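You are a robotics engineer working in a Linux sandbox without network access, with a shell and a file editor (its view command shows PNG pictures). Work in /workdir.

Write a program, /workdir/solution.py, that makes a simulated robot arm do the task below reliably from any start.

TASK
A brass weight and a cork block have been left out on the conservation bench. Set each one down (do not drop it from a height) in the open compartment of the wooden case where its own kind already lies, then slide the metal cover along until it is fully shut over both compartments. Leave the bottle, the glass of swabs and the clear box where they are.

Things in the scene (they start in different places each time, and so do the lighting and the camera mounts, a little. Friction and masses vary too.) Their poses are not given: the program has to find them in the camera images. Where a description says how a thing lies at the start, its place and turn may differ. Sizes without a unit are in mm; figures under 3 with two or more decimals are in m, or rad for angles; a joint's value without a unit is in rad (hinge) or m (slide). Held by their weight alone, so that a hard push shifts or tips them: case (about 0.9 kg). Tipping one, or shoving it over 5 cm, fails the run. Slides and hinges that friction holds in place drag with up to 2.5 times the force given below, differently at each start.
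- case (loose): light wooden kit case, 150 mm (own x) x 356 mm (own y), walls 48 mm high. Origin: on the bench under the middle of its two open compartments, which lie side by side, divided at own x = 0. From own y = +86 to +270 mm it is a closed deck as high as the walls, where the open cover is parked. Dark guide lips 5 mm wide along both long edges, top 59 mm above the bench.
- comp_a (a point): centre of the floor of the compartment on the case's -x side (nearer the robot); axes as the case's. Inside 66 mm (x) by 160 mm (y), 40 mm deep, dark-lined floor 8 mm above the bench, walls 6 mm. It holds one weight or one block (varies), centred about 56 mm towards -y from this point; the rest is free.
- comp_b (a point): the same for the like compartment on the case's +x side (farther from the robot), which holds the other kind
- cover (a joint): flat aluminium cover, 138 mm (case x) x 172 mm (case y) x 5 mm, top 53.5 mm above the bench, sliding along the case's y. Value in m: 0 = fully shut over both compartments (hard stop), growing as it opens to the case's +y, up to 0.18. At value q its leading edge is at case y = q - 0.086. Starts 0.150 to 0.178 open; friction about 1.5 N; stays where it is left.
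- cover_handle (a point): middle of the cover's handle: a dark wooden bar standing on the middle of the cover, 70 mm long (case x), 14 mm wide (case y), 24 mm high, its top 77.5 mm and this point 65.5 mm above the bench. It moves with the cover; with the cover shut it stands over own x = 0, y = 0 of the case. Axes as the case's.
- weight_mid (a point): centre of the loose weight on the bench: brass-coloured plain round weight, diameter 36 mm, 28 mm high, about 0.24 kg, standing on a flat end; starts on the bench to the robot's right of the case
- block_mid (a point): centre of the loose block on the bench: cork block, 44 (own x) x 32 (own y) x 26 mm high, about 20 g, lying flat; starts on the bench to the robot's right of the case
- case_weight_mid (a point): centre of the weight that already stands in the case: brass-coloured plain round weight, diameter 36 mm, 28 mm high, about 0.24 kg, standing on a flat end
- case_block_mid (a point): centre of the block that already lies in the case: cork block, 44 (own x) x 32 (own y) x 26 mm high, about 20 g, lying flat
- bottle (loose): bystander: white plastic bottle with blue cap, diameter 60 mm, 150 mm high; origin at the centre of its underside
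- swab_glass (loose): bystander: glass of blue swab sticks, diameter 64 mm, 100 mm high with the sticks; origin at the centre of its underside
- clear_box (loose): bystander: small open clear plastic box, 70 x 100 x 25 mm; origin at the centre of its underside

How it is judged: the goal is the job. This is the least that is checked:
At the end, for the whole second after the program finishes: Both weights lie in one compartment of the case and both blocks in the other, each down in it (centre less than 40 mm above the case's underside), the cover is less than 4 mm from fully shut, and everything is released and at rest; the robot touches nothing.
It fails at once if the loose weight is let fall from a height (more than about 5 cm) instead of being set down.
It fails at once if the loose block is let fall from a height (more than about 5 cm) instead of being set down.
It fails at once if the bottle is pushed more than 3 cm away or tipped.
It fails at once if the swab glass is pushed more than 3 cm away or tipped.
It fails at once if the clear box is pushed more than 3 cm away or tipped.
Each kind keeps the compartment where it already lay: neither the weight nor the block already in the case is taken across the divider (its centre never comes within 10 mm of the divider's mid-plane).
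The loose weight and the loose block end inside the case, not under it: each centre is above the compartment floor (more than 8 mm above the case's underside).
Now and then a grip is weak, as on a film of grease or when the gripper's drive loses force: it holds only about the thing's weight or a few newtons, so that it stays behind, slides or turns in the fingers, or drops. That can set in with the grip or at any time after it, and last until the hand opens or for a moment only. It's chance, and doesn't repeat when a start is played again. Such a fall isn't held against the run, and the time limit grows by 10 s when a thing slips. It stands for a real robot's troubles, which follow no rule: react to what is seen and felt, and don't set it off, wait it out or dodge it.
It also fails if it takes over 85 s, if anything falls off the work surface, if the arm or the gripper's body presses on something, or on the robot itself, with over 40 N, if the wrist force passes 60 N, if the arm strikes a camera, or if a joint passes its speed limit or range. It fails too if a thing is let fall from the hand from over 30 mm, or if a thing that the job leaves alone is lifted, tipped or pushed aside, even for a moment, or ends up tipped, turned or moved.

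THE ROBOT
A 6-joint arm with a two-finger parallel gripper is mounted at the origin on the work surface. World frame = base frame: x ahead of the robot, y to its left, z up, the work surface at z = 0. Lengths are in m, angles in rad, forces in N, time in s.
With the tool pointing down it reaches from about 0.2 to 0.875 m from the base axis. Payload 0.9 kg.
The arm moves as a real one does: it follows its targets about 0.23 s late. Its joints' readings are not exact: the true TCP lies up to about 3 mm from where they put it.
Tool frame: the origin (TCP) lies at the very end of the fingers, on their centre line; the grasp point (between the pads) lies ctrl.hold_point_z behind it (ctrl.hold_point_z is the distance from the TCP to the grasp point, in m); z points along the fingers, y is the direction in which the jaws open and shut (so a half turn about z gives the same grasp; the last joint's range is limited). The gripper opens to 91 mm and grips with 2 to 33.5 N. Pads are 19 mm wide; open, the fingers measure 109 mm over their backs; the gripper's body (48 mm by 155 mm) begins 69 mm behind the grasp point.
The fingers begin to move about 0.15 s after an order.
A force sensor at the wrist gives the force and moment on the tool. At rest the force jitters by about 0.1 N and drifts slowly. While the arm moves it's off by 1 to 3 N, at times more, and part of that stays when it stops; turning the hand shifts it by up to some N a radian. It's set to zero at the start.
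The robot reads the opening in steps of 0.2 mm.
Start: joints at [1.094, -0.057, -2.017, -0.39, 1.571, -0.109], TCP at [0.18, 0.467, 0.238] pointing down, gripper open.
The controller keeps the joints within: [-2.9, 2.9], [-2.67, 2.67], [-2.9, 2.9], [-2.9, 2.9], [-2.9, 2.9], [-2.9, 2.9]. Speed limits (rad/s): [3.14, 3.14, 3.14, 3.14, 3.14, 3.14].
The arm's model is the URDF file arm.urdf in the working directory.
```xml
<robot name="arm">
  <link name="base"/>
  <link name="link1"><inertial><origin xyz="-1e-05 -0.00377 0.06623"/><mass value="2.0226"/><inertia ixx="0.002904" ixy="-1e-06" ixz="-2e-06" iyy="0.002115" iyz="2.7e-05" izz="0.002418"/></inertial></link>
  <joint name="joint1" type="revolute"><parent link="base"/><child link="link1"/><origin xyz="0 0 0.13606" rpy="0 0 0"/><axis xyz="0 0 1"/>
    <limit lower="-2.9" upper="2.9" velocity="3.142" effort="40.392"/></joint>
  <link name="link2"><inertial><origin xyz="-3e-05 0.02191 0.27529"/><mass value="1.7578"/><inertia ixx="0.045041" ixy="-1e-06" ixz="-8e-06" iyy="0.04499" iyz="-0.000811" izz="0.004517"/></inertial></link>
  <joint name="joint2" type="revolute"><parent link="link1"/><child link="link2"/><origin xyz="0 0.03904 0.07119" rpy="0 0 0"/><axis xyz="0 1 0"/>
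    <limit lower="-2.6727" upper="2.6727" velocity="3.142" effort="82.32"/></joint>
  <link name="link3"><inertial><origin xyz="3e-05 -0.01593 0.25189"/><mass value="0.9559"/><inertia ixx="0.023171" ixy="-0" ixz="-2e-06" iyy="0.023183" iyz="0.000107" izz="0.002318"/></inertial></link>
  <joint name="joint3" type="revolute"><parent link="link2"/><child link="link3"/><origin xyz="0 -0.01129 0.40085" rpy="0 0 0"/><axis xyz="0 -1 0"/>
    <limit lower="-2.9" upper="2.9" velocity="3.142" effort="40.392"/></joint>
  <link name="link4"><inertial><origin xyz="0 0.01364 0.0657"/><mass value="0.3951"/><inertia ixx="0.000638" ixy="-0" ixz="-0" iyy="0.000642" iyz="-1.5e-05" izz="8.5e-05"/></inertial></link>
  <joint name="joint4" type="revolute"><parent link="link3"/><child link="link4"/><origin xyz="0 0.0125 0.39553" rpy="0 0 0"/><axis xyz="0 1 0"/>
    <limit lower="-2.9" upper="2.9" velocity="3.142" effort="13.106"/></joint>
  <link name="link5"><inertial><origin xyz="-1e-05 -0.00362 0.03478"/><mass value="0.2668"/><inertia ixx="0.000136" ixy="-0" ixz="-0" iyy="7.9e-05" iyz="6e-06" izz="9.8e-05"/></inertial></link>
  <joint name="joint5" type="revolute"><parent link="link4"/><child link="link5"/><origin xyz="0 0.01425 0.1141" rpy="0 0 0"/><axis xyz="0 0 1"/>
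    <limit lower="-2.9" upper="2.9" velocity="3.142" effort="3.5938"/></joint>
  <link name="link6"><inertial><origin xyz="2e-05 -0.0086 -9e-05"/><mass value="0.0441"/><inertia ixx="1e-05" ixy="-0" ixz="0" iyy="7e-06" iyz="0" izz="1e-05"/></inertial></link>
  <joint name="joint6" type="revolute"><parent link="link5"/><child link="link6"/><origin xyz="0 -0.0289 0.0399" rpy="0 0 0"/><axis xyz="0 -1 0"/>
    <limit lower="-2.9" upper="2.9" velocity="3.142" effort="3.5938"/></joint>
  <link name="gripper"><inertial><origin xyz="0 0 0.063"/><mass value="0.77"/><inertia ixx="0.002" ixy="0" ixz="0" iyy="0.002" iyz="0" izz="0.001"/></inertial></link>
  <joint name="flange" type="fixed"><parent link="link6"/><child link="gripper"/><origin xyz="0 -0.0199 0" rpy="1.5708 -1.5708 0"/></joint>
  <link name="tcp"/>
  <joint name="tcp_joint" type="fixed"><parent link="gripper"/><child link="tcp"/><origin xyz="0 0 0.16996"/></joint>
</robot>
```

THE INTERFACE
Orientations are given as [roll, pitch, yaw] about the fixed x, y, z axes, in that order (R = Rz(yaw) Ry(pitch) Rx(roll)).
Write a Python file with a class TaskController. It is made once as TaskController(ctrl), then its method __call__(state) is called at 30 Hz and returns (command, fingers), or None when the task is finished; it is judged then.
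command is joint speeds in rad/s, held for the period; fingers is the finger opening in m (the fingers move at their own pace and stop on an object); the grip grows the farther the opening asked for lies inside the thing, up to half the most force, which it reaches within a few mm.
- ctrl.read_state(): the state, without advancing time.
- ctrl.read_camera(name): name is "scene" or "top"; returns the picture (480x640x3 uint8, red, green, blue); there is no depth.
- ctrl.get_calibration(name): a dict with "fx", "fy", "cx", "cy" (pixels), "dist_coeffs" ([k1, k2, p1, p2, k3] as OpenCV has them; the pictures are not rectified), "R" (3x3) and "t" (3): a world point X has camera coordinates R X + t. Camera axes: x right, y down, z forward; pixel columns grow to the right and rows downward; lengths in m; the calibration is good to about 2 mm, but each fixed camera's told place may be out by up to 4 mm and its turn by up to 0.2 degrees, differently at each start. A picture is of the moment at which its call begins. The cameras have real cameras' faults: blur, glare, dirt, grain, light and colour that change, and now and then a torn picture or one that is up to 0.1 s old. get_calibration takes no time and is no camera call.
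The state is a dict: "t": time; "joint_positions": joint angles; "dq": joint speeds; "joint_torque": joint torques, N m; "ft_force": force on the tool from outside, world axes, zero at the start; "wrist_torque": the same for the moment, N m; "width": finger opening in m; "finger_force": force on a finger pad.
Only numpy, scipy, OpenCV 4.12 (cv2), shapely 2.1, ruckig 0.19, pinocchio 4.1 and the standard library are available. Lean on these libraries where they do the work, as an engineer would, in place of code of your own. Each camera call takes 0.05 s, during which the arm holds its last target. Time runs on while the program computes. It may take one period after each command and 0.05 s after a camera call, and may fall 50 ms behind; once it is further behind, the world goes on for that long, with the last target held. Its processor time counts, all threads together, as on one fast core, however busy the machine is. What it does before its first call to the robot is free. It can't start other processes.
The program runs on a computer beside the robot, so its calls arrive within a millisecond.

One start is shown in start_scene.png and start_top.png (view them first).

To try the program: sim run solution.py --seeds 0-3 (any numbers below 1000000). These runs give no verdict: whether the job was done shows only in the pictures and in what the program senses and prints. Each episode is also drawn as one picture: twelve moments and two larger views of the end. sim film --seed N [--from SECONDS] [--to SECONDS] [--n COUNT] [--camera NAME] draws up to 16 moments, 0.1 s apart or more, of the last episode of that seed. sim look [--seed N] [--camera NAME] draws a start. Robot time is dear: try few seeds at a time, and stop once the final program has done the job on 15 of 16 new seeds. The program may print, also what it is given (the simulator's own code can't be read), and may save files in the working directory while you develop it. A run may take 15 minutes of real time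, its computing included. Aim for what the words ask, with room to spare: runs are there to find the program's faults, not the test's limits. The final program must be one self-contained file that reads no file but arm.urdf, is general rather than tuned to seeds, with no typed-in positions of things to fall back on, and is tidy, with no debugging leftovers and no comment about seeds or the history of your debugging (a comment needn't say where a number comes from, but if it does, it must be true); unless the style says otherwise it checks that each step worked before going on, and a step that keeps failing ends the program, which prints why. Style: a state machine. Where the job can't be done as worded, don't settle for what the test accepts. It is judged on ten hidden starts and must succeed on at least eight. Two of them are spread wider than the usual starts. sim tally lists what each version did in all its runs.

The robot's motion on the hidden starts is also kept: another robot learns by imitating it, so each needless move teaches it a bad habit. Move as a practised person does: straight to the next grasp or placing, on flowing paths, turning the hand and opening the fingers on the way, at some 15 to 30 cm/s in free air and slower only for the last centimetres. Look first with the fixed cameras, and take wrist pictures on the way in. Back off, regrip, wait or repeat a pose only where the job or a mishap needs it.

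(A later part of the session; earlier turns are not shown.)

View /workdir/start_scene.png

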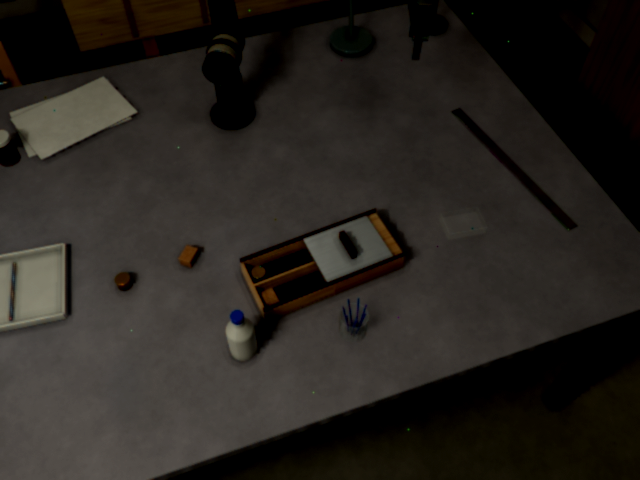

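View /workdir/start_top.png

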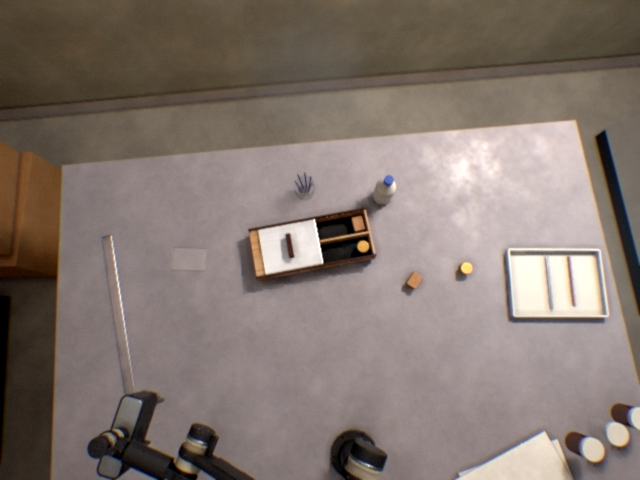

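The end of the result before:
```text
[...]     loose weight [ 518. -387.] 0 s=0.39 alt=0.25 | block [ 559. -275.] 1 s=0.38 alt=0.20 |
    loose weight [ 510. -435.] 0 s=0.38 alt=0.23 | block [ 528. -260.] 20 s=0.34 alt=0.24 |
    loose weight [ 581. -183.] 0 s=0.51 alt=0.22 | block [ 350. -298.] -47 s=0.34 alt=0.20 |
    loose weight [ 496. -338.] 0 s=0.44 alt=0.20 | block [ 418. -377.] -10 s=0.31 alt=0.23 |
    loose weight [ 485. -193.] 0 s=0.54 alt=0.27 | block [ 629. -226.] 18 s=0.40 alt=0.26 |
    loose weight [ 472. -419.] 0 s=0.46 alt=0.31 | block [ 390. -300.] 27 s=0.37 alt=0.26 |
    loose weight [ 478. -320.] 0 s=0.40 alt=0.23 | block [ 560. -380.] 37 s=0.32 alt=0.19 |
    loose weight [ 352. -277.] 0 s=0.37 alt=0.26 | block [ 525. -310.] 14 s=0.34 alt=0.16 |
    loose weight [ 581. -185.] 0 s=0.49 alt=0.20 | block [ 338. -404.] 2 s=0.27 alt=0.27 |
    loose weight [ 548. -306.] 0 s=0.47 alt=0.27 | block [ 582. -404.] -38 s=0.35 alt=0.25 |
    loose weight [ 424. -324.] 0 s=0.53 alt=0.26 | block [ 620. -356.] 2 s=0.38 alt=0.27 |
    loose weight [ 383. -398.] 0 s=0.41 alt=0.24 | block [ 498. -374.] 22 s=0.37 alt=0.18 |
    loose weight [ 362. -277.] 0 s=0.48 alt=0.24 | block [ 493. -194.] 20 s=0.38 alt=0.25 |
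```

```bash
cd /workdir; sed -n 1,480p solution.py
```

```bash
cd /workdir; sed -n '481,$p' solution.py; awk 'length>120' solution.py | wc -l
```

```text
"""Put a brass weight and a cork block in with their own kind in a case, then shut its cover.

Both fixed cameras are searched for the known shapes; a state machine then picks, places and
slides on blended paths, watching the fingers and the wrist force, and looks again after a mishap.
"""
import copy
import itertools
from collections import Counter, defaultdict, deque
from dataclasses import dataclass, field, replace

import cv2
import numpy as np
import pinocchio as pin
from scipy import fft
from scipy.ndimage import gaussian_filter1d, maximum_filter
from shapely import LineString, Point, distance, polygons

cv2.setNumThreads(1)

# Sizes from the task description (m).
FLOOR_Z, WALL_Z, COVER_Z, LIP_Z, HANDLE_Z = 0.008, 0.048, 0.0535, 0.059, 0.0775
CASE_X, CASE_Y0, CASE_Y1 = 0.075, -0.086, 0.270
COMP_X, COMP_HALF_X, COMP_HALF_Y = 0.036, 0.033, 0.080
COVER_HALF_X, COVER_HALF_Y, COVER_TRAVEL = 0.069, 0.086, 0.18
HANDLE_HALF_X, HANDLE_HALF_Y = 0.035, 0.007
RESIDENT_Y = -0.056
BOTTLE_R, BOTTLE_H, GLASS_R, GLASS_H = 0.030, 0.150, 0.032, 0.100
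FINGER_T, PAD_W, MAX_OPEN = 0.009, 0.019, 0.091
BODY_HALF_X, BODY_HALF_Y, BODY_Z = 0.024, 0.0775, 0.080

BYSTANDER_BERTH = 0.010
SEARCH_X, SEARCH_Y = (0.20, 0.92), (-0.62, 0.62)    # the bench within the arm's reach


def rot_z(yaw):
    c, s = np.cos(yaw), np.sin(yaw)
    return np.array([[c, -s, 0.0], [s, c, 0.0], [0.0, 0.0, 1.0]])


def wrap(angle, period):
    return (angle + period / 2) % period - period / 2


def spread(step, reach):
    return np.arange(-reach, reach + 1) * step


def rectangle(centre, yaw, half_x, half_y):
    """A turned rectangle, or an array of them for arrays of centres and turns."""
    corners = np.array([1 + 1j, -1 + 1j, -1 - 1j, 1 - 1j])
    corners = (corners.real * half_x + 1j * corners.imag * half_y) * np.exp(1j * np.asarray(yaw))[..., None]
    return polygons(np.stack([corners.real, corners.imag], -1) + centre[..., None, :2])


class GiveUp(Exception):
    """The job cannot go on; the message says why."""


# ---------------------------------------------------------------- shapes
# A wire is an array (n, 5, 3) of edge samples: the point, the tangent, the normals of the two faces
# that meet there, and the way to the darker side (zero if unknown). On a curved face the tangent is
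# doubled, which marks an edge that shows only as an outline.

EX, EY, EZ = np.eye(3)
ANY = np.zeros(3)


def line_wire(start, end, step, dark=ANY, faces=(EZ, EZ)):
    start, end = np.array(start, float), np.array(end, float)
    length = np.linalg.norm(end - start)
    n = max(1, round(length / step))
    wire = np.empty((n, 5, 3))
    wire[:, 0] = start + np.outer((np.arange(n) + 0.5) / n, end - start)
    wire[:, 1:] = (end - start) / length, *faces, dark
    return wire


def box_wire(size):
    """Box about its centre."""
    half, edges = np.array(size) / 2, []
    for i, a, b in itertools.product(range(3), (-1, 1), (-1, 1)):
        along, face_a, face_b = np.roll(np.eye(3), -i, axis=0) * [[1], [a], [b]]
        middle = (face_a + face_b) * half
        edges.append(line_wire(middle - along * half, middle + along * half, 0.005, faces=(face_a, face_b)))
    return np.concatenate(edges)


def cylinder_wire(radius, height, n=24):
    """Upright cylinder about its centre."""
    rows = []
    for angle in np.arange(n) * 2 * np.pi / n:
        out, along = rot_z(angle).T[:2]
        facets = rot_z(np.pi / n) @ out, rot_z(-np.pi / n) @ out
        rows += [[radius * out + s * height / 2 * EZ, along, out, s * EZ, ANY] for s in (-1, 1)]
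        rows += [[radius * out + s * height * EZ, 2 * EZ, *facets, ANY] for s in (-0.33, 0.0, 0.33)]
    return np.array(rows)


def case_wire():
    """The lines of the case: its dark lips, light walls and dark floors."""
    inner, lines = COMP_X + COMP_HALF_X, []
    for s in (-1, 1):
        out = s * EX
        for x, z, dark, face in ((CASE_X, LIP_Z, -out, EZ), (CASE_X - 0.005, LIP_Z, out, EZ),
                                 (CASE_X, WALL_Z, EZ, out), (CASE_X, 0.0, ANY, out)):
            lines.append(line_wire((s * x, CASE_Y0, z), (s * x, CASE_Y1, z), 0.018, dark, (face, face)))
        for x, z, dark in ((COMP_X - COMP_HALF_X, WALL_Z, out), (COMP_X - COMP_HALF_X, FLOOR_Z, out),
                           (inner, FLOOR_Z, -out)):
            lines.append(line_wire((s * x, -COMP_HALF_Y, z), (s * x, COMP_HALF_Y, z), 0.007, dark))
    for y, dark in ((CASE_Y0, ANY), (-COMP_HALF_Y, EY), (CASE_Y1, ANY)):
        lines.append(line_wire((-inner, y, WALL_Z), (inner, y, WALL_Z), 0.007, dark))
    return np.concatenate(lines)


def cover_wire():
    """The ends of the shut cover and the top of its dark handle."""
    lines = []
    for s in (-1, 1):
        x, y = s * HANDLE_HALF_X, s * HANDLE_HALF_Y
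        lines += [line_wire((-COVER_HALF_X, s * COVER_HALF_Y, COVER_Z), (COVER_HALF_X, s * COVER_HALF_Y, COVER_Z), 0.009),
                  line_wire((-x, y, HANDLE_Z), (x, y, HANDLE_Z), 0.004, -s * EY),
                  line_wire((x, -y, HANDLE_Z), (x, y, HANDLE_Z), 0.004, -s * EX)]
    return np.concatenate(lines)


CASE_WIRE, COVER_WIRE = case_wire(), cover_wire()


@dataclass(frozen=True, eq=False)
class Shape:
    """One way in which a thing can lie."""
    kind: str
    size: tuple
    wire: np.ndarray
    round: bool = False
    as_found: bool = False


def block_shape(size, as_found=False):
    return Shape("block", size, box_wire(size), as_found=as_found)


WEIGHT = Shape("weight", (0.036, 0.036, 0.028), cylinder_wire(0.018, 0.028), round=True, as_found=True)
BLOCK = block_shape((0.044, 0.032, 0.026), as_found=True)
TUMBLED = [Shape("weight", (0.028, 0.036, 0.036), WEIGHT.wire[:, :, ::-1]),
           block_shape((0.044, 0.026, 0.032)), block_shape((0.032, 0.026, 0.044))]


@dataclass(eq=False)
class Thing:
    shape: Shape
    centre: np.ndarray
    yaw: float = 0.0
    score: float = 0.0

    @property
    def bottom(self):
        return self.centre[2] - self.shape.size[2] / 2

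    @property
    def top(self):
        return self.centre[2] + self.shape.size[2] / 2

    def outline(self):
        if self.shape.round:
            return Point(self.centre[:2]).buffer(self.shape.size[0] / 2)
        return rectangle(self.centre, self.yaw, self.shape.size[0] / 2, self.shape.size[1] / 2)


@dataclass
class Case:
    origin: np.ndarray
    yaw: float
    opening: float

    def world(self, x, y, z):
        return self.origin + rot_z(self.yaw) @ [x, y, z]

    def local(self, points):
        return (points - self.origin) @ rot_z(self.yaw)

    def outline(self):
        return rectangle(self.world(0, (CASE_Y0 + CASE_Y1) / 2, 0), self.yaw, CASE_X, (CASE_Y1 - CASE_Y0) / 2)

    def boxes(self):
        """Low and high corners of lips, end wall, deck, divider, cover and handle."""
        inner, divider, q = COMP_X + COMP_HALF_X, COMP_X - COMP_HALF_X, self.opening
        return np.array([
            ((-CASE_X, CASE_Y0, 0), (-inner, CASE_Y1, LIP_Z)),
            ((inner, CASE_Y0, 0), (CASE_X, CASE_Y1, LIP_Z)),
            ((-inner, CASE_Y0, 0), (inner, -COMP_HALF_Y, WALL_Z)),
            ((-inner, COMP_HALF_Y, 0), (inner, CASE_Y1, WALL_Z)),
            ((-divider, -COMP_HALF_Y, 0), (divider, COMP_HALF_Y, WALL_Z)),
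            ((-COVER_HALF_X, q - COVER_HALF_Y, WALL_Z), (COVER_HALF_X, q + COVER_HALF_Y, COVER_Z)),
            ((-HANDLE_HALF_X, q - HANDLE_HALF_Y, COVER_Z), (HANDLE_HALF_X, q + HANDLE_HALF_Y, HANDLE_Z))])


@dataclass
class Bench:
    """What is known to be on the bench."""
    case: Case
    bystanders: list = field(default_factory=list)      # (foot, radius, height)
    sides: dict = field(default_factory=dict)           # kind -> sign of its compartment's x
    residents: dict = field(default_factory=dict)       # kind -> the thing that was in the case
    loose: dict = field(default_factory=dict)           # kind -> the thing still to be put in
    stowed: dict = field(default_factory=dict)          # kind -> the thing that has been put in
    first_places: list = field(default_factory=list)    # where the loose things lay at the start

    def hides(self, points, eye):
        """Which of the points the case or the bottle hides from a camera at `eye`."""
        boxes = self.case.boxes()
        for foot, radius, height in self.bystanders[:1]:
            box = self.case.local(foot) + np.array([[-radius, -radius, 0], [radius, radius, height]]) * 0.9
            boxes = np.concatenate([boxes, [box]])
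        start = self.case.local(points)
        ray = self.case.local(eye) - start
        ray /= np.linalg.norm(ray, axis=1, keepdims=True)
        t = (boxes[:, :, None] - start) / (ray + 1e-12)
        enter, leave = t.min(1).max(-1), t.max(1).min(-1)
        return (leave > np.maximum(enter, 0) + 0.002).any(0)

    def obstacles(self, but=None):
        """Outline and height of everything, leaving out one thing."""
        found = [(rectangle(self.case.world(*(low + high) / 2), self.case.yaw, *(high - low)[:2] / 2), high[2])
                 for low, high in self.case.boxes()]
        found += [(Point(foot[:2]).buffer(radius + BYSTANDER_BERTH), height)
                  for foot, radius, height in self.bystanders]
        things = [*self.residents.values(), *self.loose.values(), *self.stowed.values()]
        return found + [(thing.outline(), thing.top) for thing in things if thing is not but]

    def slot(self, kind):
        """Middle of the free, uncovered floor in a kind's compartment."""
        taken = self.case.local(self.residents[kind].centre)[1] + self.residents[kind].shape.size[1] / 2
        covered = min(COMP_HALF_Y, self.case.opening - COVER_HALF_Y)
        return self.case.world(self.sides[kind] * COMP_X, (taken + covered) / 2, FLOOR_Z)

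    def is_stowed(self, thing):
        x, y, _ = self.case.local(thing.centre)
        return (abs(x - self.sides[thing.shape.kind] * COMP_X) < COMP_HALF_X and abs(y) < COMP_HALF_Y
                and thing.top < WALL_Z)


# ---------------------------------------------------------------- vision

CAMERAS, CAMERA_TRUST = ("top", "scene"), (0.62, 0.38)
MIN_SCORE, MIN_CASE_SCORE = 0.12, 0.2


class View:
    """One camera's picture, with the edge and colour maps that shapes are scored against."""

    def __init__(self, frames, calibration):
        c = calibration
        K = np.array([[c["fx"], 0, c["cx"]], [0, c["fy"], c["cy"]], [0, 0, 1]])
        R, t = np.asarray(c["R"]), np.asarray(c["t"])
        self.M, self.eye = K @ R, -R.T @ t
        image = np.mean(frames, axis=0, dtype=np.float32)
        if np.any(c["dist_coeffs"]):
            image = cv2.undistort(image, K, np.asarray(c["dist_coeffs"]))
        bench = np.median(self.plan(image, 0.0, 0.02).reshape(-1, 3), axis=0)
        image = cv2.transform(image, np.diag(1 / np.maximum(bench, 1.0)))
        self.colour = cv2.GaussianBlur(image, (0, 0), 0.4)
        r, g, b = cv2.split(self.colour)
        total = r + g + b + 0.3
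        self.warm, self.blue = (r - b) / total, (b - np.maximum(r, g)) / total
        self.light = cv2.sqrt(total / 3)
        tone = cv2.sqrt(self.colour + 0.05)
        gx, gy = (cv2.Scharr(tone, -1, *d, scale=1 / 32) for d in ((1, 0), (0, 1)))
        self.tensor = cv2.merge([cv2.transform(p, np.ones((1, 3))) for p in (gx * gx, gx * gy, gy * gy)])
        self.slope = cv2.merge([cv2.transform(g, np.full((1, 3), 3 ** -0.5)) for g in (gx, gy)])

    def pixels(self, points):
        h = (points - self.eye) @ self.M.T
        return (h[..., :2] / h[..., 2:]).astype(np.float32)

    def sample(self, picture, points):
        return cv2.remap(picture, self.pixels(points), None, cv2.INTER_LINEAR)

    def plan(self, picture, z, res):
        """The picture laid on the plane at height z; rows run along x and columns along y."""
        grid = np.array([[0, res, SEARCH_X[0]], [res, 0, SEARCH_Y[0]], [0, 0, z]]) - np.outer(self.eye, [0, 0, 1])
        size = int(np.ptp(SEARCH_Y) / res), int(np.ptp(SEARCH_X) / res)
        return cv2.warpPerspective(picture, self.M @ grid, size, flags=cv2.INTER_LINEAR | cv2.WARP_INVERSE_MAP,
                                   borderMode=cv2.BORDER_REPLICATE)

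    def without(self, case):
        """This view with the case's edges and colour blanked out."""
        corners = [case.world(*c) for c in itertools.product((-CASE_X, CASE_X), (CASE_Y0, CASE_Y1), (0, LIP_Z))]
        hull = cv2.convexHull(self.pixels(np.array(corners)).round().astype(np.int32))
        view = copy.copy(self)
        view.warm, view.tensor = (cv2.polylines(cv2.fillConvexPoly(picture.copy(), hull, 0), [hull], True, 0, 2)
                                  for picture in (self.warm, self.tensor))
        return view

    def faces(self, wire):
        """Which samples of a wire (in world axes) are turned towards this camera."""
        front = np.einsum("nij,nj->ni", wire[:, 2:4], self.eye - wire[:, 0]) > 0
        curved = np.abs(wire[:, 1]).max(1) > 1.2
        return np.where(curved, front[:, 0] != front[:, 1], front.any(1))

    def edge_support(self, wire, shifts):
        """Per shift and sample, how clearly (0 to 1) the picture has an edge along the wire."""
        here, ahead, darker = self.pixels(wire[:, 0] + 0.01 * np.array([0 * wire[:, 0], wire[:, 1], wire[:, 4]]))
        ny, nx = (ahead - here).T * [[1], [-1]] / (np.linalg.norm(ahead - here, axis=1) + 1e-9)
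        pixels = self.pixels(wire[:, 0] + shifts[:, None])
        xx, xy, yy = np.moveaxis(cv2.remap(self.tensor, pixels, None, cv2.INTER_LINEAR), -1, 0)
        across = np.abs(xx * nx * nx + 2 * xy * nx * ny + yy * ny * ny)
        strength = np.sqrt(across) - np.sqrt(np.abs(xx + yy - across))
        if wire[:, 4].any():
            gx, gy = np.moveaxis(cv2.remap(self.slope, pixels, None, cv2.INTER_LINEAR), -1, 0)
            sign = np.sign(np.sum((darker - here) * np.c_[nx, ny], axis=1))
            strength = np.where(sign == 0, strength, np.minimum(strength, -sign * (gx * nx + gy * ny)))
        strength = np.clip(strength, 0, None)
        return strength / (strength + 0.12)


class ChangedView(View):
    """A view in which only the edges count that an earlier one did not have."""

    def __init__(self, now, then):
        vars(self).update(vars(now))
        self.then = copy.copy(then)
        self.then.eye = now.eye
        self.warmed = now.warm - then.warm

    def edge_support(self, wire, shifts):
        return np.clip(super().edge_support(wire, shifts) - 0.8 * self.then.edge_support(wire, shifts), 0, None)


def plan_point(row, column, z, res):
    return np.array([SEARCH_X[0] + row * res, SEARCH_Y[0] + column * res, z])


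def peaks(score, spacing, floor, count):
    rows, columns = np.nonzero((score == maximum_filter(score, spacing)) & (score > floor))
    order = np.argsort(-score[rows, columns])[:count]
    return list(zip(rows[order], columns[order]))


def posed(wire, origin, yaw):
    wire = wire @ rot_z(yaw).T
    wire[:, 0] += origin
    return wire


def fit_wire(views, wire, origin, yaw, stages, bench):
    """Coarse-to-fine search of place and turn. A stage is (step, steps each way, turns to try)."""
    score = 0.0
    for step, reach, turns in stages:
        shifts = np.array(list(itertools.product(spread(step, reach), spread(step, reach), [0.0])))
        wires = np.array([posed(wire, origin, yaw + turn) for turn in turns]).reshape(-1, 5, 3)
        owner = np.repeat(np.eye(len(turns), dtype=np.float32), len(wire), axis=0)
        support, count = np.zeros((len(shifts), len(turns))), np.full(len(turns), 8.0)
        for view in views:
            seen = view.faces(wires)
            seen[seen] = ~bench.hides(wires[seen, 0], view.eye)
            if seen.any():
                support += view.edge_support(wires[seen], shifts) @ owner[seen]
                count += owner[seen].sum(0)
        i, j = np.unravel_index((support / count).argmax(), support.shape)
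        origin, yaw, score = origin + shifts[i], yaw + turns[j], support[i, j] / count[j]
    return origin, yaw, score


def case_templates(res, size):
    """Spectra of the open case's light and colour seen from above, for a range of turns."""
    u, v = np.meshgrid(*(fft.fftfreq(n) * n * res for n in size), indexing="ij")
    templates = {}
    for yaw in spread(np.radians(5), 12):
        x, y = np.abs(u * np.cos(yaw) + v * np.sin(yaw)), v * np.cos(yaw) - u * np.sin(yaw)
        template = np.zeros(size + (2,), np.float32)
        template[(x < CASE_X) & (y > CASE_Y0) & (y < CASE_Y1)] = -0.2, 0.3
        template[(np.abs(x - COMP_X) < COMP_HALF_X) & (np.abs(y) < COMP_HALF_Y)] = -0.6, 0.1
        template[(np.abs(x - COMP_X) < 0.02) & (np.abs(y - RESIDENT_Y) < 0.017)] = 0.0, 0.4
        template[(x < COVER_HALF_X) & (np.abs(y - 0.165) < COVER_HALF_Y)] = 0.1, 0.0
        template[(x < HANDLE_HALF_X) & (np.abs(y - 0.165) < 0.012)] = -0.15, 0.15
        around = (x < CASE_X + 0.04) & (y > CASE_Y0 - 0.04) & (y < CASE_Y1 + 0.04)
        template[around] -= template[around].mean(0)
        templates[yaw] = np.conj(fft.rfft2(template, axes=(0, 1)))
    return templates


TEMPLATE_RES, TEMPLATE_SIZE = 0.006, (160, 256)
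CASE_TEMPLATES = case_templates(TEMPLATE_RES, TEMPLATE_SIZE)


def search_case(views):
    """Rough pose of the open case."""
    picture = sum(v.plan(cv2.merge([v.light, 2 * v.warm]), WALL_Z, TEMPLATE_RES) for v in views)
    spectrum = fft.rfft2(picture - np.median(picture, axis=(0, 1)), TEMPLATE_SIZE, axes=(0, 1))
    matches = {yaw: fft.irfft2(spectrum[..., 0] * t[..., 0] + spectrum[..., 1] * t[..., 1])
               for yaw, t in CASE_TEMPLATES.items()}
    yaw = max(matches, key=lambda y: matches[y].max())
    row, column = np.unravel_index(matches[yaw].argmax(), TEMPLATE_SIZE)
    return Case(plan_point(row, column, 0.0, TEMPLATE_RES), yaw, COVER_TRAVEL)


def fit_opening(views, cases):
    """The cover's opening, given the case's pose in each view."""
    openings = np.arange(-0.005, COVER_TRAVEL + 0.005, 0.0005)
    support = sum(view.edge_support(posed(COVER_WIRE, case.origin, case.yaw),
                                    np.outer(openings, rot_z(case.yaw)[:, 1])).mean(1)
                  for view, case in zip(views, cases))
    return float(openings[support.argmax()])


def fit_case(views, case):
    """The case's pose in each view, starting from a rough one, and the best view's score."""
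    fits, wire = [case] * len(views), CASE_WIRE
    for stages in ([(0.0025, 6, spread(0.02, 3))], [(0.0015, 4, spread(0.009, 2)), (0.0005, 2, spread(0.003, 1))]):
        results = [fit_wire([view], wire, fit.origin, fit.yaw, stages, Bench(fit)) for view, fit in zip(views, fits)]
        fits = [Case(origin, yaw, 0.0) for origin, yaw, _ in results]
        opening = fit_opening(views, fits)
        fits = [replace(fit, opening=opening) for fit in fits]
        wire = np.concatenate([CASE_WIRE, posed(COVER_WIRE, opening * EY, 0.0)])
    return fits, max(score for _, _, score in results)


def track_case(views, case):
    """Rough pose of a case seen before, allowing for its having been dragged lengthwise."""
    wire = posed(CASE_WIRE, case.origin, case.yaw)
    shifts = np.array(list(itertools.product(spread(0.003, 3), np.arange(-0.2, 0.05, 0.002), [0.0])))
    shifts = shifts @ rot_z(case.yaw).T
    seen = [view.faces(wire) & ~Bench(case).hides(wire[:, 0], view.eye) for view in views]
    support = sum(view.edge_support(wire[s], shifts).mean(1) for view, s in zip(views, seen))
    case = replace(case, origin=case.origin + shifts[support.argmax()])
    return replace(case, opening=fit_opening(views, [case] * len(views)))


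def find_case(views, rough):
    """The case's pose as the trusted mean over the views, which are then moved to agree on it."""
    fits, score = fit_case(views, rough)
    if score < MIN_CASE_SCORE:
        return None
    case = Case(np.average([fit.origin for fit in fits], 0, CAMERA_TRUST),
                np.average([fit.yaw for fit in fits], 0, CAMERA_TRUST), fits[0].opening)
    for view, fit in zip(views, fits):
        view.eye = view.eye + case.origin - fit.origin
    return case


def find_bystanders(views, case):
    """The bottle by its blue cap, then the glass by its blue sticks."""
    res, found, blues = 0.005, [], [np.maximum(view.blue - 0.02, 0) for view in views]
    for z, patch, radius, height in ((BOTTLE_H - 0.006, 5, BOTTLE_R, BOTTLE_H), (0.06, 11, GLASS_R, GLASS_H)):
        plans = [view.plan(blue, z, res) for view, blue in zip(views, blues)]
        spots = [cv2.blur(plan, (patch, patch)) - cv2.blur(plan, (25, 25)) for plan in plans]
        score = cv2.GaussianBlur(sum(spots) + 2 * np.minimum(*spots).clip(0), (0, 0), 1)
        feet = (plan_point(row, column, 0.0, res) for row, column in peaks(score, 9, 0.01, 5))
        foot = next((f for f in feet if case.outline().distance(Point(f[:2])) > radius / 2), None)
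        if foot is not None:
            found.append((foot, radius, height))
            for view, blue in zip(views, blues):
                cv2.circle(blue, view.pixels(foot + z * EZ).astype(int).tolist(), 16, 0, -1)
    return found


def fit_thing(views, shape, centre, bench, reach=5):
    """The best pose of a shape near `centre`, scored by its edges and its colour: brass is yellower than cork."""
    if shape.round:
        stages = [(0.003, reach, [0.0]), (0.0008, 3, [0.0])]
    else:
        stages = [(0.003, reach, np.arange(12) * np.pi / 12), (0.001, 2, spread(0.06, 2)),
                  (0.0005, 1, spread(0.02, 2))]
    centre, yaw, score = fit_wire(views, shape.wire, centre, 0.0, stages, bench)
    top = np.array(list(itertools.product(spread(0.25, 1), spread(0.25, 1), [0.5]))) * shape.size
    top = centre + top @ rot_z(yaw).T
    r, g, b = sum(view.sample(view.colour, top[None])[0].T @ ~bench.hides(top, view.eye) for view in views)
    yellowness = np.clip((g - b - 0.575 * (r - b)) / max(r - b, 0.1 * (r + g + b) + 1e-3), -0.175, 0.175)
    top_and_foot = np.array([top, top - shape.size[2] * EZ])
    warmth = np.clip(max(view.sample(view.warm, top_and_foot).mean(1).max() for view in views) / 0.1, 0, 1)
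    thing = Thing(shape, centre, yaw, (score + (0.3 if shape.kind == "weight" else -0.3) * yellowness) * warmth)
    if thing.bottom < FLOOR_Z / 2 and bench.case.outline().intersects(thing.outline().buffer(-0.005)):
        thing.score = 0.0
    return thing


def warm_spots(views, pictures, z, allowed, count):
    """Places, best first, where the pictures show a small brown or yellow patch at height z."""
    res, spots = 0.004, []
```

```text
    for view, picture in zip(views, pictures):
        warm = view.plan(picture, z, res)
        spots.append(cv2.blur(warm, (7, 7)) - cv2.blur(warm, (19, 19)))
    score = cv2.GaussianBlur(sum(spots) + np.minimum(*spots), (0, 0), 1)
    found = [(score[peak], plan_point(*peak, 0.0, res)) for peak in peaks(score, 9, 0.03, 60)]
    found = [(strength, point) for strength, point in found if allowed(point)][:count]
    return [point for strength, point in found if strength > 0.2 * found[0][0]]


def bench_spots(views, case):
    """Places outside the case where a weight or a block may lie."""
    outline = case.outline()
    return warm_spots(views, [view.warm for view in views], 0.02, lambda p: outline.distance(Point(p[:2])) > 0.008, 4)


def best_pair(views, bench, spots, reach):
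    """The weight and the block that together explain two of the spots best."""
    fits = [[fit_thing(views, shape, spot + shape.size[2] / 2 * EZ, bench, reach) for spot in spots]
            for shape in (WEIGHT, BLOCK)]
    pairs = [(w, b) for w, b in itertools.product(*fits)
             if np.linalg.norm(w.centre - b.centre) > 0.03 and min(w.score, b.score) > MIN_SCORE]
    best = max(pairs, key=lambda pair: pair[0].score + pair[1].score, default=())
    return {thing.shape.kind: thing for thing in best}


def survey(views):
    """Everything on the bench at the start, or None if some part was not made out."""
    case = find_case(views, search_case(views))
    if case is None:
        return None
    bench = Bench(case, find_bystanders(views, case))
    bench.residents = best_pair(views, bench, [case.world(s * COMP_X, RESIDENT_Y, FLOOR_Z) for s in (-1, 1)], 3)
    bench.sides = {kind: np.sign(case.local(thing.centre)[0]) for kind, thing in bench.residents.items()}
    outside = [view.without(case) for view in views]
    bench.loose = best_pair(outside, bench, bench_spots(outside, case), 5)
    bench.first_places = [thing.centre for thing in bench.loose.values()]
    return bench if bench.residents and bench.loose else None


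def find_again(views, first_views, bench, kind):
    """A thing that got away, lying on any face: on the bench, or else in the case or on top of it."""
    changed = [ChangedView(now, then) for now, then in zip(views, first_views)]
    solids = [(outline, top) for outline, top in bench.obstacles(but=bench.loose[kind]) if top != COVER_Z]

    def best_of(looks, places):
        fits = [fit_thing(looks, shape, spot + (bottom + shape.size[2] / 2) * EZ, bench)
                for spot, bottom in places for shape in (WEIGHT, BLOCK, *TUMBLED) if shape.kind == kind]
        fits = [fit for fit in fits if fit.score > MIN_SCORE and not any(
            top > fit.bottom + 0.012 and outline.intersects(fit.outline().buffer(-0.007)) for outline, top in solids)]
        return max(fits, key=lambda fit: fit.score - 0.03 * (not fit.shape.as_found) - fit.top, default=None)

    def is_new(spot):
        """Near the way it was carried, and neither the other loose thing nor clutter that was there before."""
        if LineString([bench.loose[kind].centre[:2], bench.slot(kind)[:2]]).distance(Point(spot[:2])) > 0.3:
            return False
        if any(np.linalg.norm((spot - t.centre)[:2]) < 0.02 for k, t in bench.loose.items() if k != kind):
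            return False
        patch = spot + np.array([list(itertools.product(spread(0.006, 1), spread(0.006, 1), [0.02]))])
        return (any(np.linalg.norm((spot - place)[:2]) < 0.03 for place in bench.first_places)
                or max(view.sample(view.warmed, patch).mean() for view in changed) > 0.08)

    outside = [view.without(bench.case) for view in views]
    if thing := best_of(outside, [(spot, 0.0) for spot in bench_spots(outside, bench.case) if is_new(spot)]):
        return thing
    for view, thing in itertools.product(changed, bench.stowed.values()):
        cv2.circle(view.warmed, view.pixels(thing.centre + 0.01 * EZ).round().astype(int).tolist(), 10, 0, -1)
    outline = bench.case.outline()
    places = [(np.r_[thing.centre[:2], 0], thing.top) for thing in bench.residents.values()]
    for bottom in (FLOOR_Z, WALL_Z + 0.004):
        spots = warm_spots(views, [view.warmed for view in changed], bottom + 0.027,
                           lambda p: outline.contains(Point(p[:2])), 1)
        places += [(spot, bottom) for spot in spots]
    return best_of(changed, places)


# ---------------------------------------------------------------- planning
# A pose is (x, y, z, yaw) of the TCP, pointing down; at yaw 0 the jaws move along the world's y.

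DT = 1 / 30
LAG_TICKS = 8                       # the arm follows its targets this much later
FREE_SPEED, NEAR_SPEED, TOUCH_SPEED, ACCELERATION = 0.29, 0.14, 0.04, 0.8
POSE_SCALE = np.array([1, 1, 1, 0.16])      # a radian of turn takes as long as this much travel
CRUISE_Z, HIGH_Z = 0.105, 0.20
WRIST_RANGE = 2.6
TIP_GAP = 0.005                     # fingertips above the underside of the thing they grip


def at_height(pose, z):
    return np.array([pose[0], pose[1], z, pose[3]])


def curve(start, legs):
    """Points and speed limits along legs of (end pose, speed, corner cut before it, cut after it)."""
    poses = np.array([start] + [leg[0] for leg in legs])
    steps = np.diff(poses, axis=0)
    lengths = np.linalg.norm(steps * POSE_SCALE, axis=1) + 1e-9
    points, limits, used = [poses[0]], [legs[0][1]], 0.0
    u = np.linspace(0, 1, 25)[:, None]
    for i, (corner, speed, before, after) in enumerate(legs[:-1]):
        entry = corner - steps[i] * min(before / lengths[i], 1 - used)
        used = min(after / lengths[i + 1], 0.5)
        points += list((1 - u) ** 2 * entry + 2 * u * (1 - u) * corner + u ** 2 * (corner + steps[i + 1] * used))
        limits += [speed] + [max(speed, legs[i + 1][1])] * (len(u) - 1)
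    points, limits = np.array(points + [poses[-1]]), np.array(limits + [legs[-1][1]])
    arc = np.r_[0, np.cumsum(np.linalg.norm(np.diff(points, axis=0) * POSE_SCALE, axis=1) + 1e-9)]
    even = np.linspace(0, arc[-1], int(arc[-1] / 0.001) + 3)
    return resample(even, arc, points), limits[np.searchsorted(arc, even).clip(max=len(arc) - 1)]


def resample(at, knots, rows):
    return np.array([np.interp(at, knots, column) for column in rows.T]).T


def timed(points, limits):
    """One pose per period along a curve, from rest to rest, within the speed and acceleration limits."""
    scaled = points * POSE_SCALE
    ds = np.linalg.norm(scaled[1] - scaled[0]) + 1e-9
    bend = gaussian_filter1d(np.linalg.norm(np.diff(scaled, 2, axis=0), axis=1), 2) / ds ** 2
    v2 = np.r_[0, np.minimum(limits[1:-1] ** 2, 1.5 * ACCELERATION / (bend + 1e-6)), 0]
    ramp = 2 * ACCELERATION * ds * np.arange(len(v2))
    v2 = np.minimum(np.minimum.accumulate(v2 - ramp) + ramp, np.minimum.accumulate((v2 + ramp)[::-1])[::-1] - ramp)
    v = np.sqrt(v2.clip(0))
    times = np.r_[0, np.cumsum(2 * ds / (v[1:] + v[:-1] + 1e-9))]
    poses = resample(np.arange(-DT, times[-1] + 3 * DT, DT), times, points)
    return gaussian_filter1d(poses, 1.0, axis=0, mode="nearest", radius=2)


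def clearance(poses, opening, obstacles):
    """Per pose, the least distance from the fingers or the hand's body to the obstacles."""
    least = np.full(len(poses), np.inf)
    for half_x, half_y, rise in ((PAD_W / 2, opening / 2 + FINGER_T, 0.0), (BODY_HALF_X, BODY_HALF_Y, BODY_Z)):
        footprints = rectangle(poses, poses[:, 3], half_x, half_y)
        for outline, top in obstacles:
            above = np.maximum(poses[:, 2] + rise - top, 0)
            least = np.minimum(least, np.hypot(distance(footprints, outline), 3 * above))
    return least


def plan_route(start, goal, opening, obstacles, slow_for=0.012):
    """Up out of the surroundings, across round or over anything tall, and down, with rounded corners."""
    tall = [(outline, top) for outline, top in obstacles if top > HANDLE_Z + 0.005]

    def free_height(pose):
        near = [top for outline, top in obstacles
                if top < CRUISE_Z - 0.015 and outline.distance(Point(pose[:2])) < 0.085]
        return max(near + [0.02]) + TIP_GAP + 0.008

    rise_to, fall_from = max(free_height(start), start[2]), free_height(goal)
    across = goal[:2] - start[:2]
    aside = np.r_[across[1], -across[0], 0, 0] / (np.linalg.norm(across) + 1e-9)
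    aside *= -np.sign(aside[:2] @ (start + goal)[:2])
    wanted = np.clip(clearance(np.array([start, goal]), opening, tall).min() - 0.002, 0.003, 0.018)
    cruise = CRUISE_Z if np.linalg.norm(across) > 0.05 else max(rise_to, fall_from + 0.01)
    best = None
    for z, detour, cut in ((cruise, 0, 0.07), (cruise, 0.05, 0.07), (cruise, 0, 0.02), (cruise, 0.1, 0.04),
                           (cruise, -0.06, 0.04), (HIGH_Z, 0, 0.02)):
        z = max(z, goal[2])
        legs = [(at_height(start, z), FREE_SPEED, min(z - rise_to, cut), cut)] if start[2] < z - 0.005 else []
        if detour:
            middle = (start + goal) / 2 + detour * aside
            legs.append((at_height(middle, max(z, middle[2])), FREE_SPEED, 0.08, 0.08))
        if goal[2] < z:
            legs += [(at_height(goal, z), FREE_SPEED, cut, min(z - fall_from, cut)),
                     (at_height(goal, goal[2] + slow_for), NEAR_SPEED, 0, 0)]
        points, limits = curve(start, legs + [(goal, TOUCH_SPEED if goal[2] < z else FREE_SPEED, 0, 0)])
        room = clearance(points[::8], opening, tall).min()
        if best is None or room > best[0]:
            best = room, points, limits
        if room >= wanted:
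            break
    return timed(*best[1:])


@dataclass
class Grasp:
    thing: Thing
    pose: np.ndarray
    opening: float
    cost: float


def plan_grasp(thing, bench, blocked):
    """The grasp with most room round it and the least turn on the way to the case, or None.

    `blocked` lists the yaws at which the fingers have already met something.
    """
    size_x, size_y, size_z = thing.shape.size
    if thing.shape.round:
        ways = [(bench.case.yaw + turn, size_x, 0.0) for turn in spread(np.radians(10), 9)]
    else:
        # The jaws lie along the compartment, so the narrower side should be the one across them.
        ways = [(thing.yaw, size_y, 0.15 * (size_x > size_y) + 1.5 * (size_x > 0.04)),
                (thing.yaw + np.pi / 2, size_x, 0.0)]
    obstacles, best = bench.obstacles(but=thing), None
    turns = np.array([wrap(yaw - bench.case.yaw, np.pi) for yaw, _, _ in ways])
    wrist = bench.case.yaw + turns - np.arctan2(thing.centre[1], thing.centre[0])
    turns -= np.pi * np.sign(wrist) * (np.abs(wrist) > WRIST_RANGE)
    for tip, (play, play_cost) in itertools.product(
            (TIP_GAP, size_z - 0.012), ((0.028 + 0.008 * len(blocked), 0.0), (0.020, 0.6), (0.012, 2.0))):
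        for width in {width for _, width, _ in ways}:
            rows = [i for i, way in enumerate(ways) if way[1] == width]
            poses = np.array([[*thing.centre[:2], thing.bottom + tip, bench.case.yaw + turns[i]] for i in rows])
            opening = min(width + play, MAX_OPEN)
            for i, pose, room in zip(rows, poses, clearance(poses, opening, obstacles)):
                cost = (ways[i][2] + play_cost + 2.0 * (tip > TIP_GAP) + 0.4 * abs(turns[i])
                        + 6 * max(0.0, 1 - room / 0.016) ** 2 + 2 * np.sum(np.cos(pose[3] - np.array(blocked)) ** 2))
                if room > 0 and (best is None or cost < best.cost):
                    best = Grasp(thing, pose, opening, cost)
        if best is not None and best.cost < 0.65:
            break
    return best


# ---------------------------------------------------------------- the robot

class Arm:
    """Turns TCP poses into joint speeds and keeps track of what the robot senses."""

    DOWN = np.diag([1.0, -1.0, -1.0])
    JOINT_SPEED = 2.6
    COMPLIANCE = np.array([2.1, 0.8, 1.6, 4.7, 7.5, 0.0]) * 1e-3    # rad per N m, measured under load

    def __init__(self):
        self.model = pin.buildModelFromUrdf("arm.urdf")
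        self.data, self.tcp = self.model.createData(), self.model.getFrameId("tcp")
        self.forces = deque(maxlen=24)
        self.joint_target = self.target = self.step = self.pose = self.state = None
        self.fingers = MAX_OPEN
        self.bearing = self.applied = 0.0       # downward force asked for, and its ramped value

    def sense(self, state):
        self.state = state
        q = np.asarray(state["joint_positions"], float)
        pin.framesForwardKinematics(self.model, self.data, q)
        frame = self.data.oMf[self.tcp]
        yaw = np.arctan2(frame.rotation[1, 0], frame.rotation[0, 0])
        self.pose = np.r_[frame.translation, q[0] + wrap(yaw - q[0], 2 * np.pi)]
        self.forces.append(np.asarray(state["ft_force"], float))
        if self.target is None:
            self.joint_target, self.target = q.copy(), self.pose.copy()

    @property
    def width(self):
        return self.state["width"]

    def force(self, ticks=2):
        return np.mean(list(self.forces)[-ticks:], axis=0)

    def drive(self, pose):
        goal, q = pin.SE3(rot_z(pose[3]) @ self.DOWN, pose[:3]), self.joint_target.copy()
        for _ in range(3):
            jacobian = pin.computeFrameJacobian(self.model, self.data, q, self.tcp, pin.LOCAL)
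            pin.framesForwardKinematics(self.model, self.data, q)
            error = pin.log(self.data.oMf[self.tcp].actInv(goal)).vector
            q += jacobian.T @ np.linalg.solve(jacobian @ jacobian.T + 1e-5 * np.eye(6), error)
        self.applied += np.clip(self.bearing - self.applied, -3.0, 3.0)
        q -= self.COMPLIANCE * (jacobian[:3].T @ [0, 0, -self.applied])
        q = q.clip(self.model.lowerPositionLimit + 0.03, self.model.upperPositionLimit - 0.03)
        speeds = (q - self.joint_target) / DT
        speeds /= max(1.0, np.abs(speeds).max() / self.JOINT_SPEED)
        self.joint_target += speeds * DT
        self.step, self.target = pose - self.target, np.array(pose)
        return speeds, self.fingers

    def follow(self, poses, *watches):
        """Run along the poses; stop early and return the event if a watch reports one."""
        for pose in poses:
            for watch in watches:
                if event := watch():
                    return event
            yield self.drive(pose)
        return None

    def hold(self, seconds, *watches):
        return (yield from self.follow([self.target] * round(seconds / DT), *watches))

    def brake(self):
        """Come smoothly to rest, no lower than the hand is now."""
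        poses = self.target + np.cumsum(np.linspace(0.8, 0, 5))[:, None] * self.step
        if self.step[2] < 0:
            poses[:, 2] = np.linspace(self.target[2], max(self.target[2], self.pose[2]), 6)[1:]
        yield from self.follow(poses)

    def give_way(self, offset=ANY):
        """Take the target back to where the hand is, so that it stops pressing."""
        self.bearing = 0.0
        yield from self.follow(np.linspace(self.target, self.pose + np.r_[offset, 0], 4)[1:])


# ---------------------------------------------------------------- the task

MAX_TRIES = 5
GRIP_ORDER, FIRM_GRIP = 0.015, 8.0
BUMP_FORCE = 9.0
STRADDLE, PRESS_FORCE = 0.044, 22.0
LOOK_RADIUS, LOOK_Z = 0.28, 0.15


class TaskController:
    """State machine. Each state is a generator that yields commands and returns the next state.

    look -> (reach -> grip -> carry -> release) for each thing -> reach_handle -> press -> slide -> check_cover
    A slip, a missed grip or a knock leads through look_below or look_again back to reach.
    """

    def __init__(self, ctrl):
        self.ctrl, self.arm = ctrl, Arm()
        self.bench = self.first_views = self.grasp = self.no_load = None
        self.held_width = self.grip_z = self.slot_shift = 0.0
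        self.drags, self.felt_stop = [], False
        self.tries, self.blocked = Counter(), defaultdict(list)
        self.machine = self.run()

    def __call__(self, state):
        self.arm.sense(state)
        return next(self.machine, None)

    def run(self):
        state = self.look
        try:
            while state is not None:
                state = yield from state()
        except GiveUp as reason:
            print(f"Stopped: {reason}.")

    # ---- helpers

    @property
    def kind(self):
        return self.grasp.thing.shape.kind

    def count_failure(self, step, why):
        self.tries[step] += 1
        if self.tries[step] >= MAX_TRIES:
            raise GiveUp(f"{step} failed {MAX_TRIES} times, last because {why}")
        print(f"{self.arm.state['t']:.1f} s, {step}: {why}.")

    def take_views(self, count=3, names=CAMERAS):
        frames = [[self.ctrl.read_camera(name) for name in names] for _ in range(count)]
        return [View(series, self.ctrl.get_calibration(name)) for name, series in zip(names, zip(*frames))]

    def route(self, goal, opening, **options):
        obstacles = self.bench.obstacles(but=self.grasp.thing if self.grasp else None)
        return plan_route(self.arm.target, goal, opening, obstacles, **options)

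    def go_empty(self, goal, opening, **options):
        """Move to a pose, setting the fingers on the way once they are clear of the case."""
        path = self.route(goal, max(opening, self.arm.fingers), **options)
        clear = int(np.argmax(path[:, 2] > LIP_Z)) + LAG_TICKS // 2
        if event := (yield from self.arm.follow(path[:clear], self.bumped)):
            return event
        self.arm.fingers = opening
        return (yield from self.arm.follow(path[clear:], self.bumped))

    def bumped(self):
        """A sudden change of the wrist force from its recent level."""
        change = self.arm.force() - np.median(self.arm.forces, axis=0)
        return "bumped" if np.linalg.norm(change) > BUMP_FORCE else None

    def lost(self):
        return "lost" if self.arm.width < self.held_width - 0.006 else None

    def cover_load(self, ticks):
        """Force on the hand from the cover, in the case's axes."""
        return (self.arm.force(ticks) - self.no_load) @ rot_z(self.bench.case.yaw)

    def bear_down(self):
        """Trim the downward force towards the wanted one."""
        error = PRESS_FORCE - self.cover_load(2)[2]
        self.arm.bearing = min(self.arm.bearing + 1.2 * DT * error, 1.7 * PRESS_FORCE)

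    def next_job(self):
        """The state to go on with: fetch the thing with the better grasp, or else shut the cover."""
        self.grasp, self.held_width, self.slot_shift = None, 0.0, 0.0
        if not self.bench.loose:
            return self.reach_handle
        for kind, thing in self.bench.loose.items():
            if FLOOR_Z + thing.shape.size[2] > WALL_Z:
                raise GiveUp(f"the {kind} has fallen on end, and standing so it would not fit under the cover")
        grasps = [plan_grasp(thing, self.bench, self.blocked[kind]) for kind, thing in self.bench.loose.items()]
        if not any(grasps):
            raise GiveUp(f"the fingers have no room round the {' or the '.join(self.bench.loose)}")
        self.grasp = min(filter(None, grasps),
                         key=lambda g: g.cost + 2 * np.linalg.norm(g.pose[:2] - self.arm.target[:2]))
        return self.reach

    def stand_back(self):
        """Draw the arm in towards its base, out of both cameras' way, and find the case anew."""
        arm, bench = self.arm, self.bench
        bearing = np.arctan2(arm.target[1], arm.target[0])
        yield from arm.follow(self.route(np.r_[rot_z(bearing) @ [LOOK_RADIUS, 0, LOOK_Z], arm.target[3]], arm.fingers))
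        yield from arm.hold(0.1)
        views = self.take_views()
        case = find_case(views, track_case(views, bench.case)) or bench.case
        for thing in (*bench.residents.values(), *bench.stowed.values()):
            thing.centre = case.world(*bench.case.local(thing.centre))
        bench.case = case
        return views

    # ---- states

    def look(self):
        self.first_views = self.take_views(3 + 2 * self.tries["looking"])
        self.bench = survey(self.first_views)
        if self.bench is not None:
            return self.next_job()
        self.count_failure("looking", "the case, the weights or the blocks were not made out")
        yield from self.arm.hold(0.3)
        return self.look

    def reach(self):
        if not (yield from self.go_empty(self.grasp.pose, self.grasp.opening, slow_for=0.008)):
            return self.grip
        yield from self.arm.give_way(0.01 * EZ)
        self.blocked[self.kind].append(self.grasp.pose[3])
        self.count_failure(f"picking the {self.kind}", "the hand met something on the way")
        return self.look_again

    def grip(self):
        arm, widths = self.arm, deque(maxlen=3)

        def firm():
            widths.append(arm.width)
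            return arm.state["finger_force"] > FIRM_GRIP and np.ptp(widths) < 0.0005

        arm.fingers = GRIP_ORDER
        is_firm = yield from arm.hold(0.9, firm)
        fits = min(abs(arm.width - size) for size in self.grasp.thing.shape.size) < 0.003
        if is_firm and fits:
            self.held_width, self.grip_z = arm.width, arm.pose[2]
            return self.carry
        self.count_failure(f"picking the {self.kind}",
                           f"the grip was {arm.width * 1000:.0f} mm wide at {arm.state['finger_force']:.0f} N")
        arm.fingers = self.grasp.opening
        yield from arm.hold(0.8, lambda: arm.width > arm.fingers - 0.004)
        return self.grip if fits else self.look_again

    def carry(self):
        """Bring the thing to its slot and lower it until it is felt to stand."""
        arm, case, grasp = self.arm, self.bench.case, self.grasp
        slot = self.bench.slot(self.kind) + rot_z(case.yaw) @ [self.slot_shift, 0, 0]
        goal = np.r_[slot + (grasp.pose[2] - grasp.thing.bottom - 0.001) * EZ, case.yaw]
        path = self.route(goal, self.held_width)
        event = yield from arm.follow(path, self.lost, self.bumped)
        if not event:
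            hanging = np.median(arm.forces, axis=0)[2]
            event = yield from arm.hold(0.4, self.lost, lambda: arm.force()[2] > hanging + 2.0)
        if event == "lost":
            yield from arm.brake()
            self.count_failure(f"carrying the {self.kind}", "it slipped from the fingers")
            return self.look_below if np.linalg.norm((arm.pose - grasp.pose)[:2]) < 0.03 else self.look_again
        underside = grasp.thing.bottom + arm.pose[2] - self.grip_z
        if event == "bumped" and (underside > WALL_Z - 0.012 or np.linalg.norm((arm.pose - goal)[:2]) > 0.01):
            yield from arm.give_way(0.01 * EZ)
            self.count_failure(f"placing the {self.kind}", f"it met something {underside * 1000:.0f} mm up")
            on_lip = underside > (LIP_Z + WALL_Z) / 2
            self.slot_shift += self.bench.sides[self.kind] * (-0.007 if on_lip else 0.007)
            yield from arm.hold(0.4)
            return self.carry
        if event == "bumped":
            yield from arm.give_way()
        return self.release

    def release(self):
        arm, bench, thing = self.arm, self.bench, self.grasp.thing
        arm.fingers = self.held_width + 0.010
        if not (yield from arm.hold(1.5, self.lost, lambda: arm.width > self.held_width + 0.002)):
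            raise GiveUp(f"the fingers did not let go of the {self.kind}")
        if self.lost() or thing.bottom + arm.pose[2] - self.grip_z > FLOOR_Z + 0.006:
            self.count_failure(f"placing the {self.kind}", "it had shifted in the fingers")
            return self.look_again
        thing.centre = np.r_[arm.pose[:2], FLOOR_Z + thing.shape.size[2] / 2]
        thing.yaw += arm.pose[3] - self.grasp.pose[3]
        bench.stowed[self.kind] = bench.loose.pop(self.kind)
        return self.next_job()

    def look_below(self):
        """See, past the hand, whether the thing has simply stayed where it was."""
        thing = self.grasp.thing
        if self.arm.target[2] < LIP_Z + 0.02:
            return self.look_again
        self.arm.fingers = self.grasp.opening
        yield from self.arm.hold(0.15)
        (view,) = self.take_views(2, ["scene"])
        view.eye = self.first_views[CAMERAS.index("scene")].eye
        found = fit_thing([view.without(self.bench.case)], thing.shape, thing.centre, self.bench)
        if found.score < 0.75 * thing.score or np.linalg.norm(found.centre - thing.centre) > 0.008:
            return self.look_again
        thing.centre = (thing.centre + found.centre) / 2
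        return self.next_job()

    def look_again(self):
        """Find out where the thing that was being handled has ended up."""
        bench, kind = self.bench, self.kind
        views = yield from self.stand_back()
        while (thing := find_again(views, self.first_views, bench, kind)) is None:
            self.count_failure(f"looking for the {kind}", "it was not to be seen")
            yield from self.arm.hold(0.5)
            views = self.take_views(5)
            find_case(views, bench.case)
        del bench.loose[kind]
        (bench.stowed if bench.is_stowed(thing) else bench.loose)[kind] = thing
        return self.next_job()

    def reach_handle(self):
        """Lower the fingers on to the cover, astride its handle."""
        case = self.bench.case
        goal = np.r_[case.world(0, case.opening, COVER_Z - 0.001), case.yaw]
        if not (yield from self.go_empty(goal, STRADDLE, slow_for=0.008)):
            return self.press
        yield from self.arm.give_way(0.01 * EZ)
        self.count_failure("shutting the cover", "the fingers met something on the way to the handle")
        yield from self.stand_back()
        return self.reach_handle

    def press(self):
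        """Bear down: by its weight alone the case holds the bench less firmly than the cover holds it."""
        arm = self.arm
        self.no_load, arm.bearing = np.median(arm.forces, axis=0), PRESS_FORCE

        def loaded():
            return self.cover_load(2)[2] > 0.6 * PRESS_FORCE

        if (yield from arm.hold(0.5, loaded)) or (yield from arm.hold(1.0, loaded, self.bear_down)):
            return self.slide
        yield from arm.give_way()
        self.count_failure("shutting the cover", "the cover was not felt under the fingers")
        yield from self.stand_back()
        return self.reach_handle

    def slide(self):
        """Draw the cover along until the drag rises at its stop."""
        arm, case = self.arm, self.bench.case
        along, start, origin = np.r_[rot_z(case.yaw)[:, 1], 0], arm.target, arm.pose

        def left():
            return case.opening + (arm.pose - origin) @ along

        def stopped():
            drag = self.cover_load(3)[1]
            if left() < case.opening - 0.003:
                self.drags.append(drag)
            return len(self.drags) > 5 and drag > np.median(self.drags) + (1.8 if left() < 0.008 else 2.8)

        path = timed(*curve(start, [(start - max(case.opening - 0.002, 0.001) * along, 0.16, 0, 0),
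                                    (start - (case.opening + 0.016) * along, 0.025, 0, 0)]))
        felt = ((yield from arm.follow(path, stopped, self.bear_down))
                or (yield from arm.hold(0.3, stopped, self.bear_down)))
        self.felt_stop = bool(felt) and left() < 0.008
        yield from arm.give_way()
        return self.check_cover

    def check_cover(self):
        """Lift the hand clear and see that the cover is shut."""
        arm, before = self.arm, self.bench.case
        yield from arm.follow(timed(*curve(arm.target, [(at_height(arm.target, 0.125), FREE_SPEED, 0, 0)])))
        yield from arm.hold(0.1)
        views = self.take_views(3, ["scene"])       # the hand is in the top camera's way
        (case,), score = fit_case(views, track_case(views, replace(before, opening=0.0)))
        if score > MIN_CASE_SCORE and case.opening < (0.003 if self.felt_stop else 0.0):
            print("Done: both things are in the case and the cover is shut.")
            return None
        self.count_failure("shutting the cover", "it was not seen to be shut")
        yield from self.stand_back()
        if np.linalg.norm(self.bench.case.origin - before.origin) > 0.02:
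            raise GiveUp("the case slides along with its cover")
        return self.reach_handle
1
```

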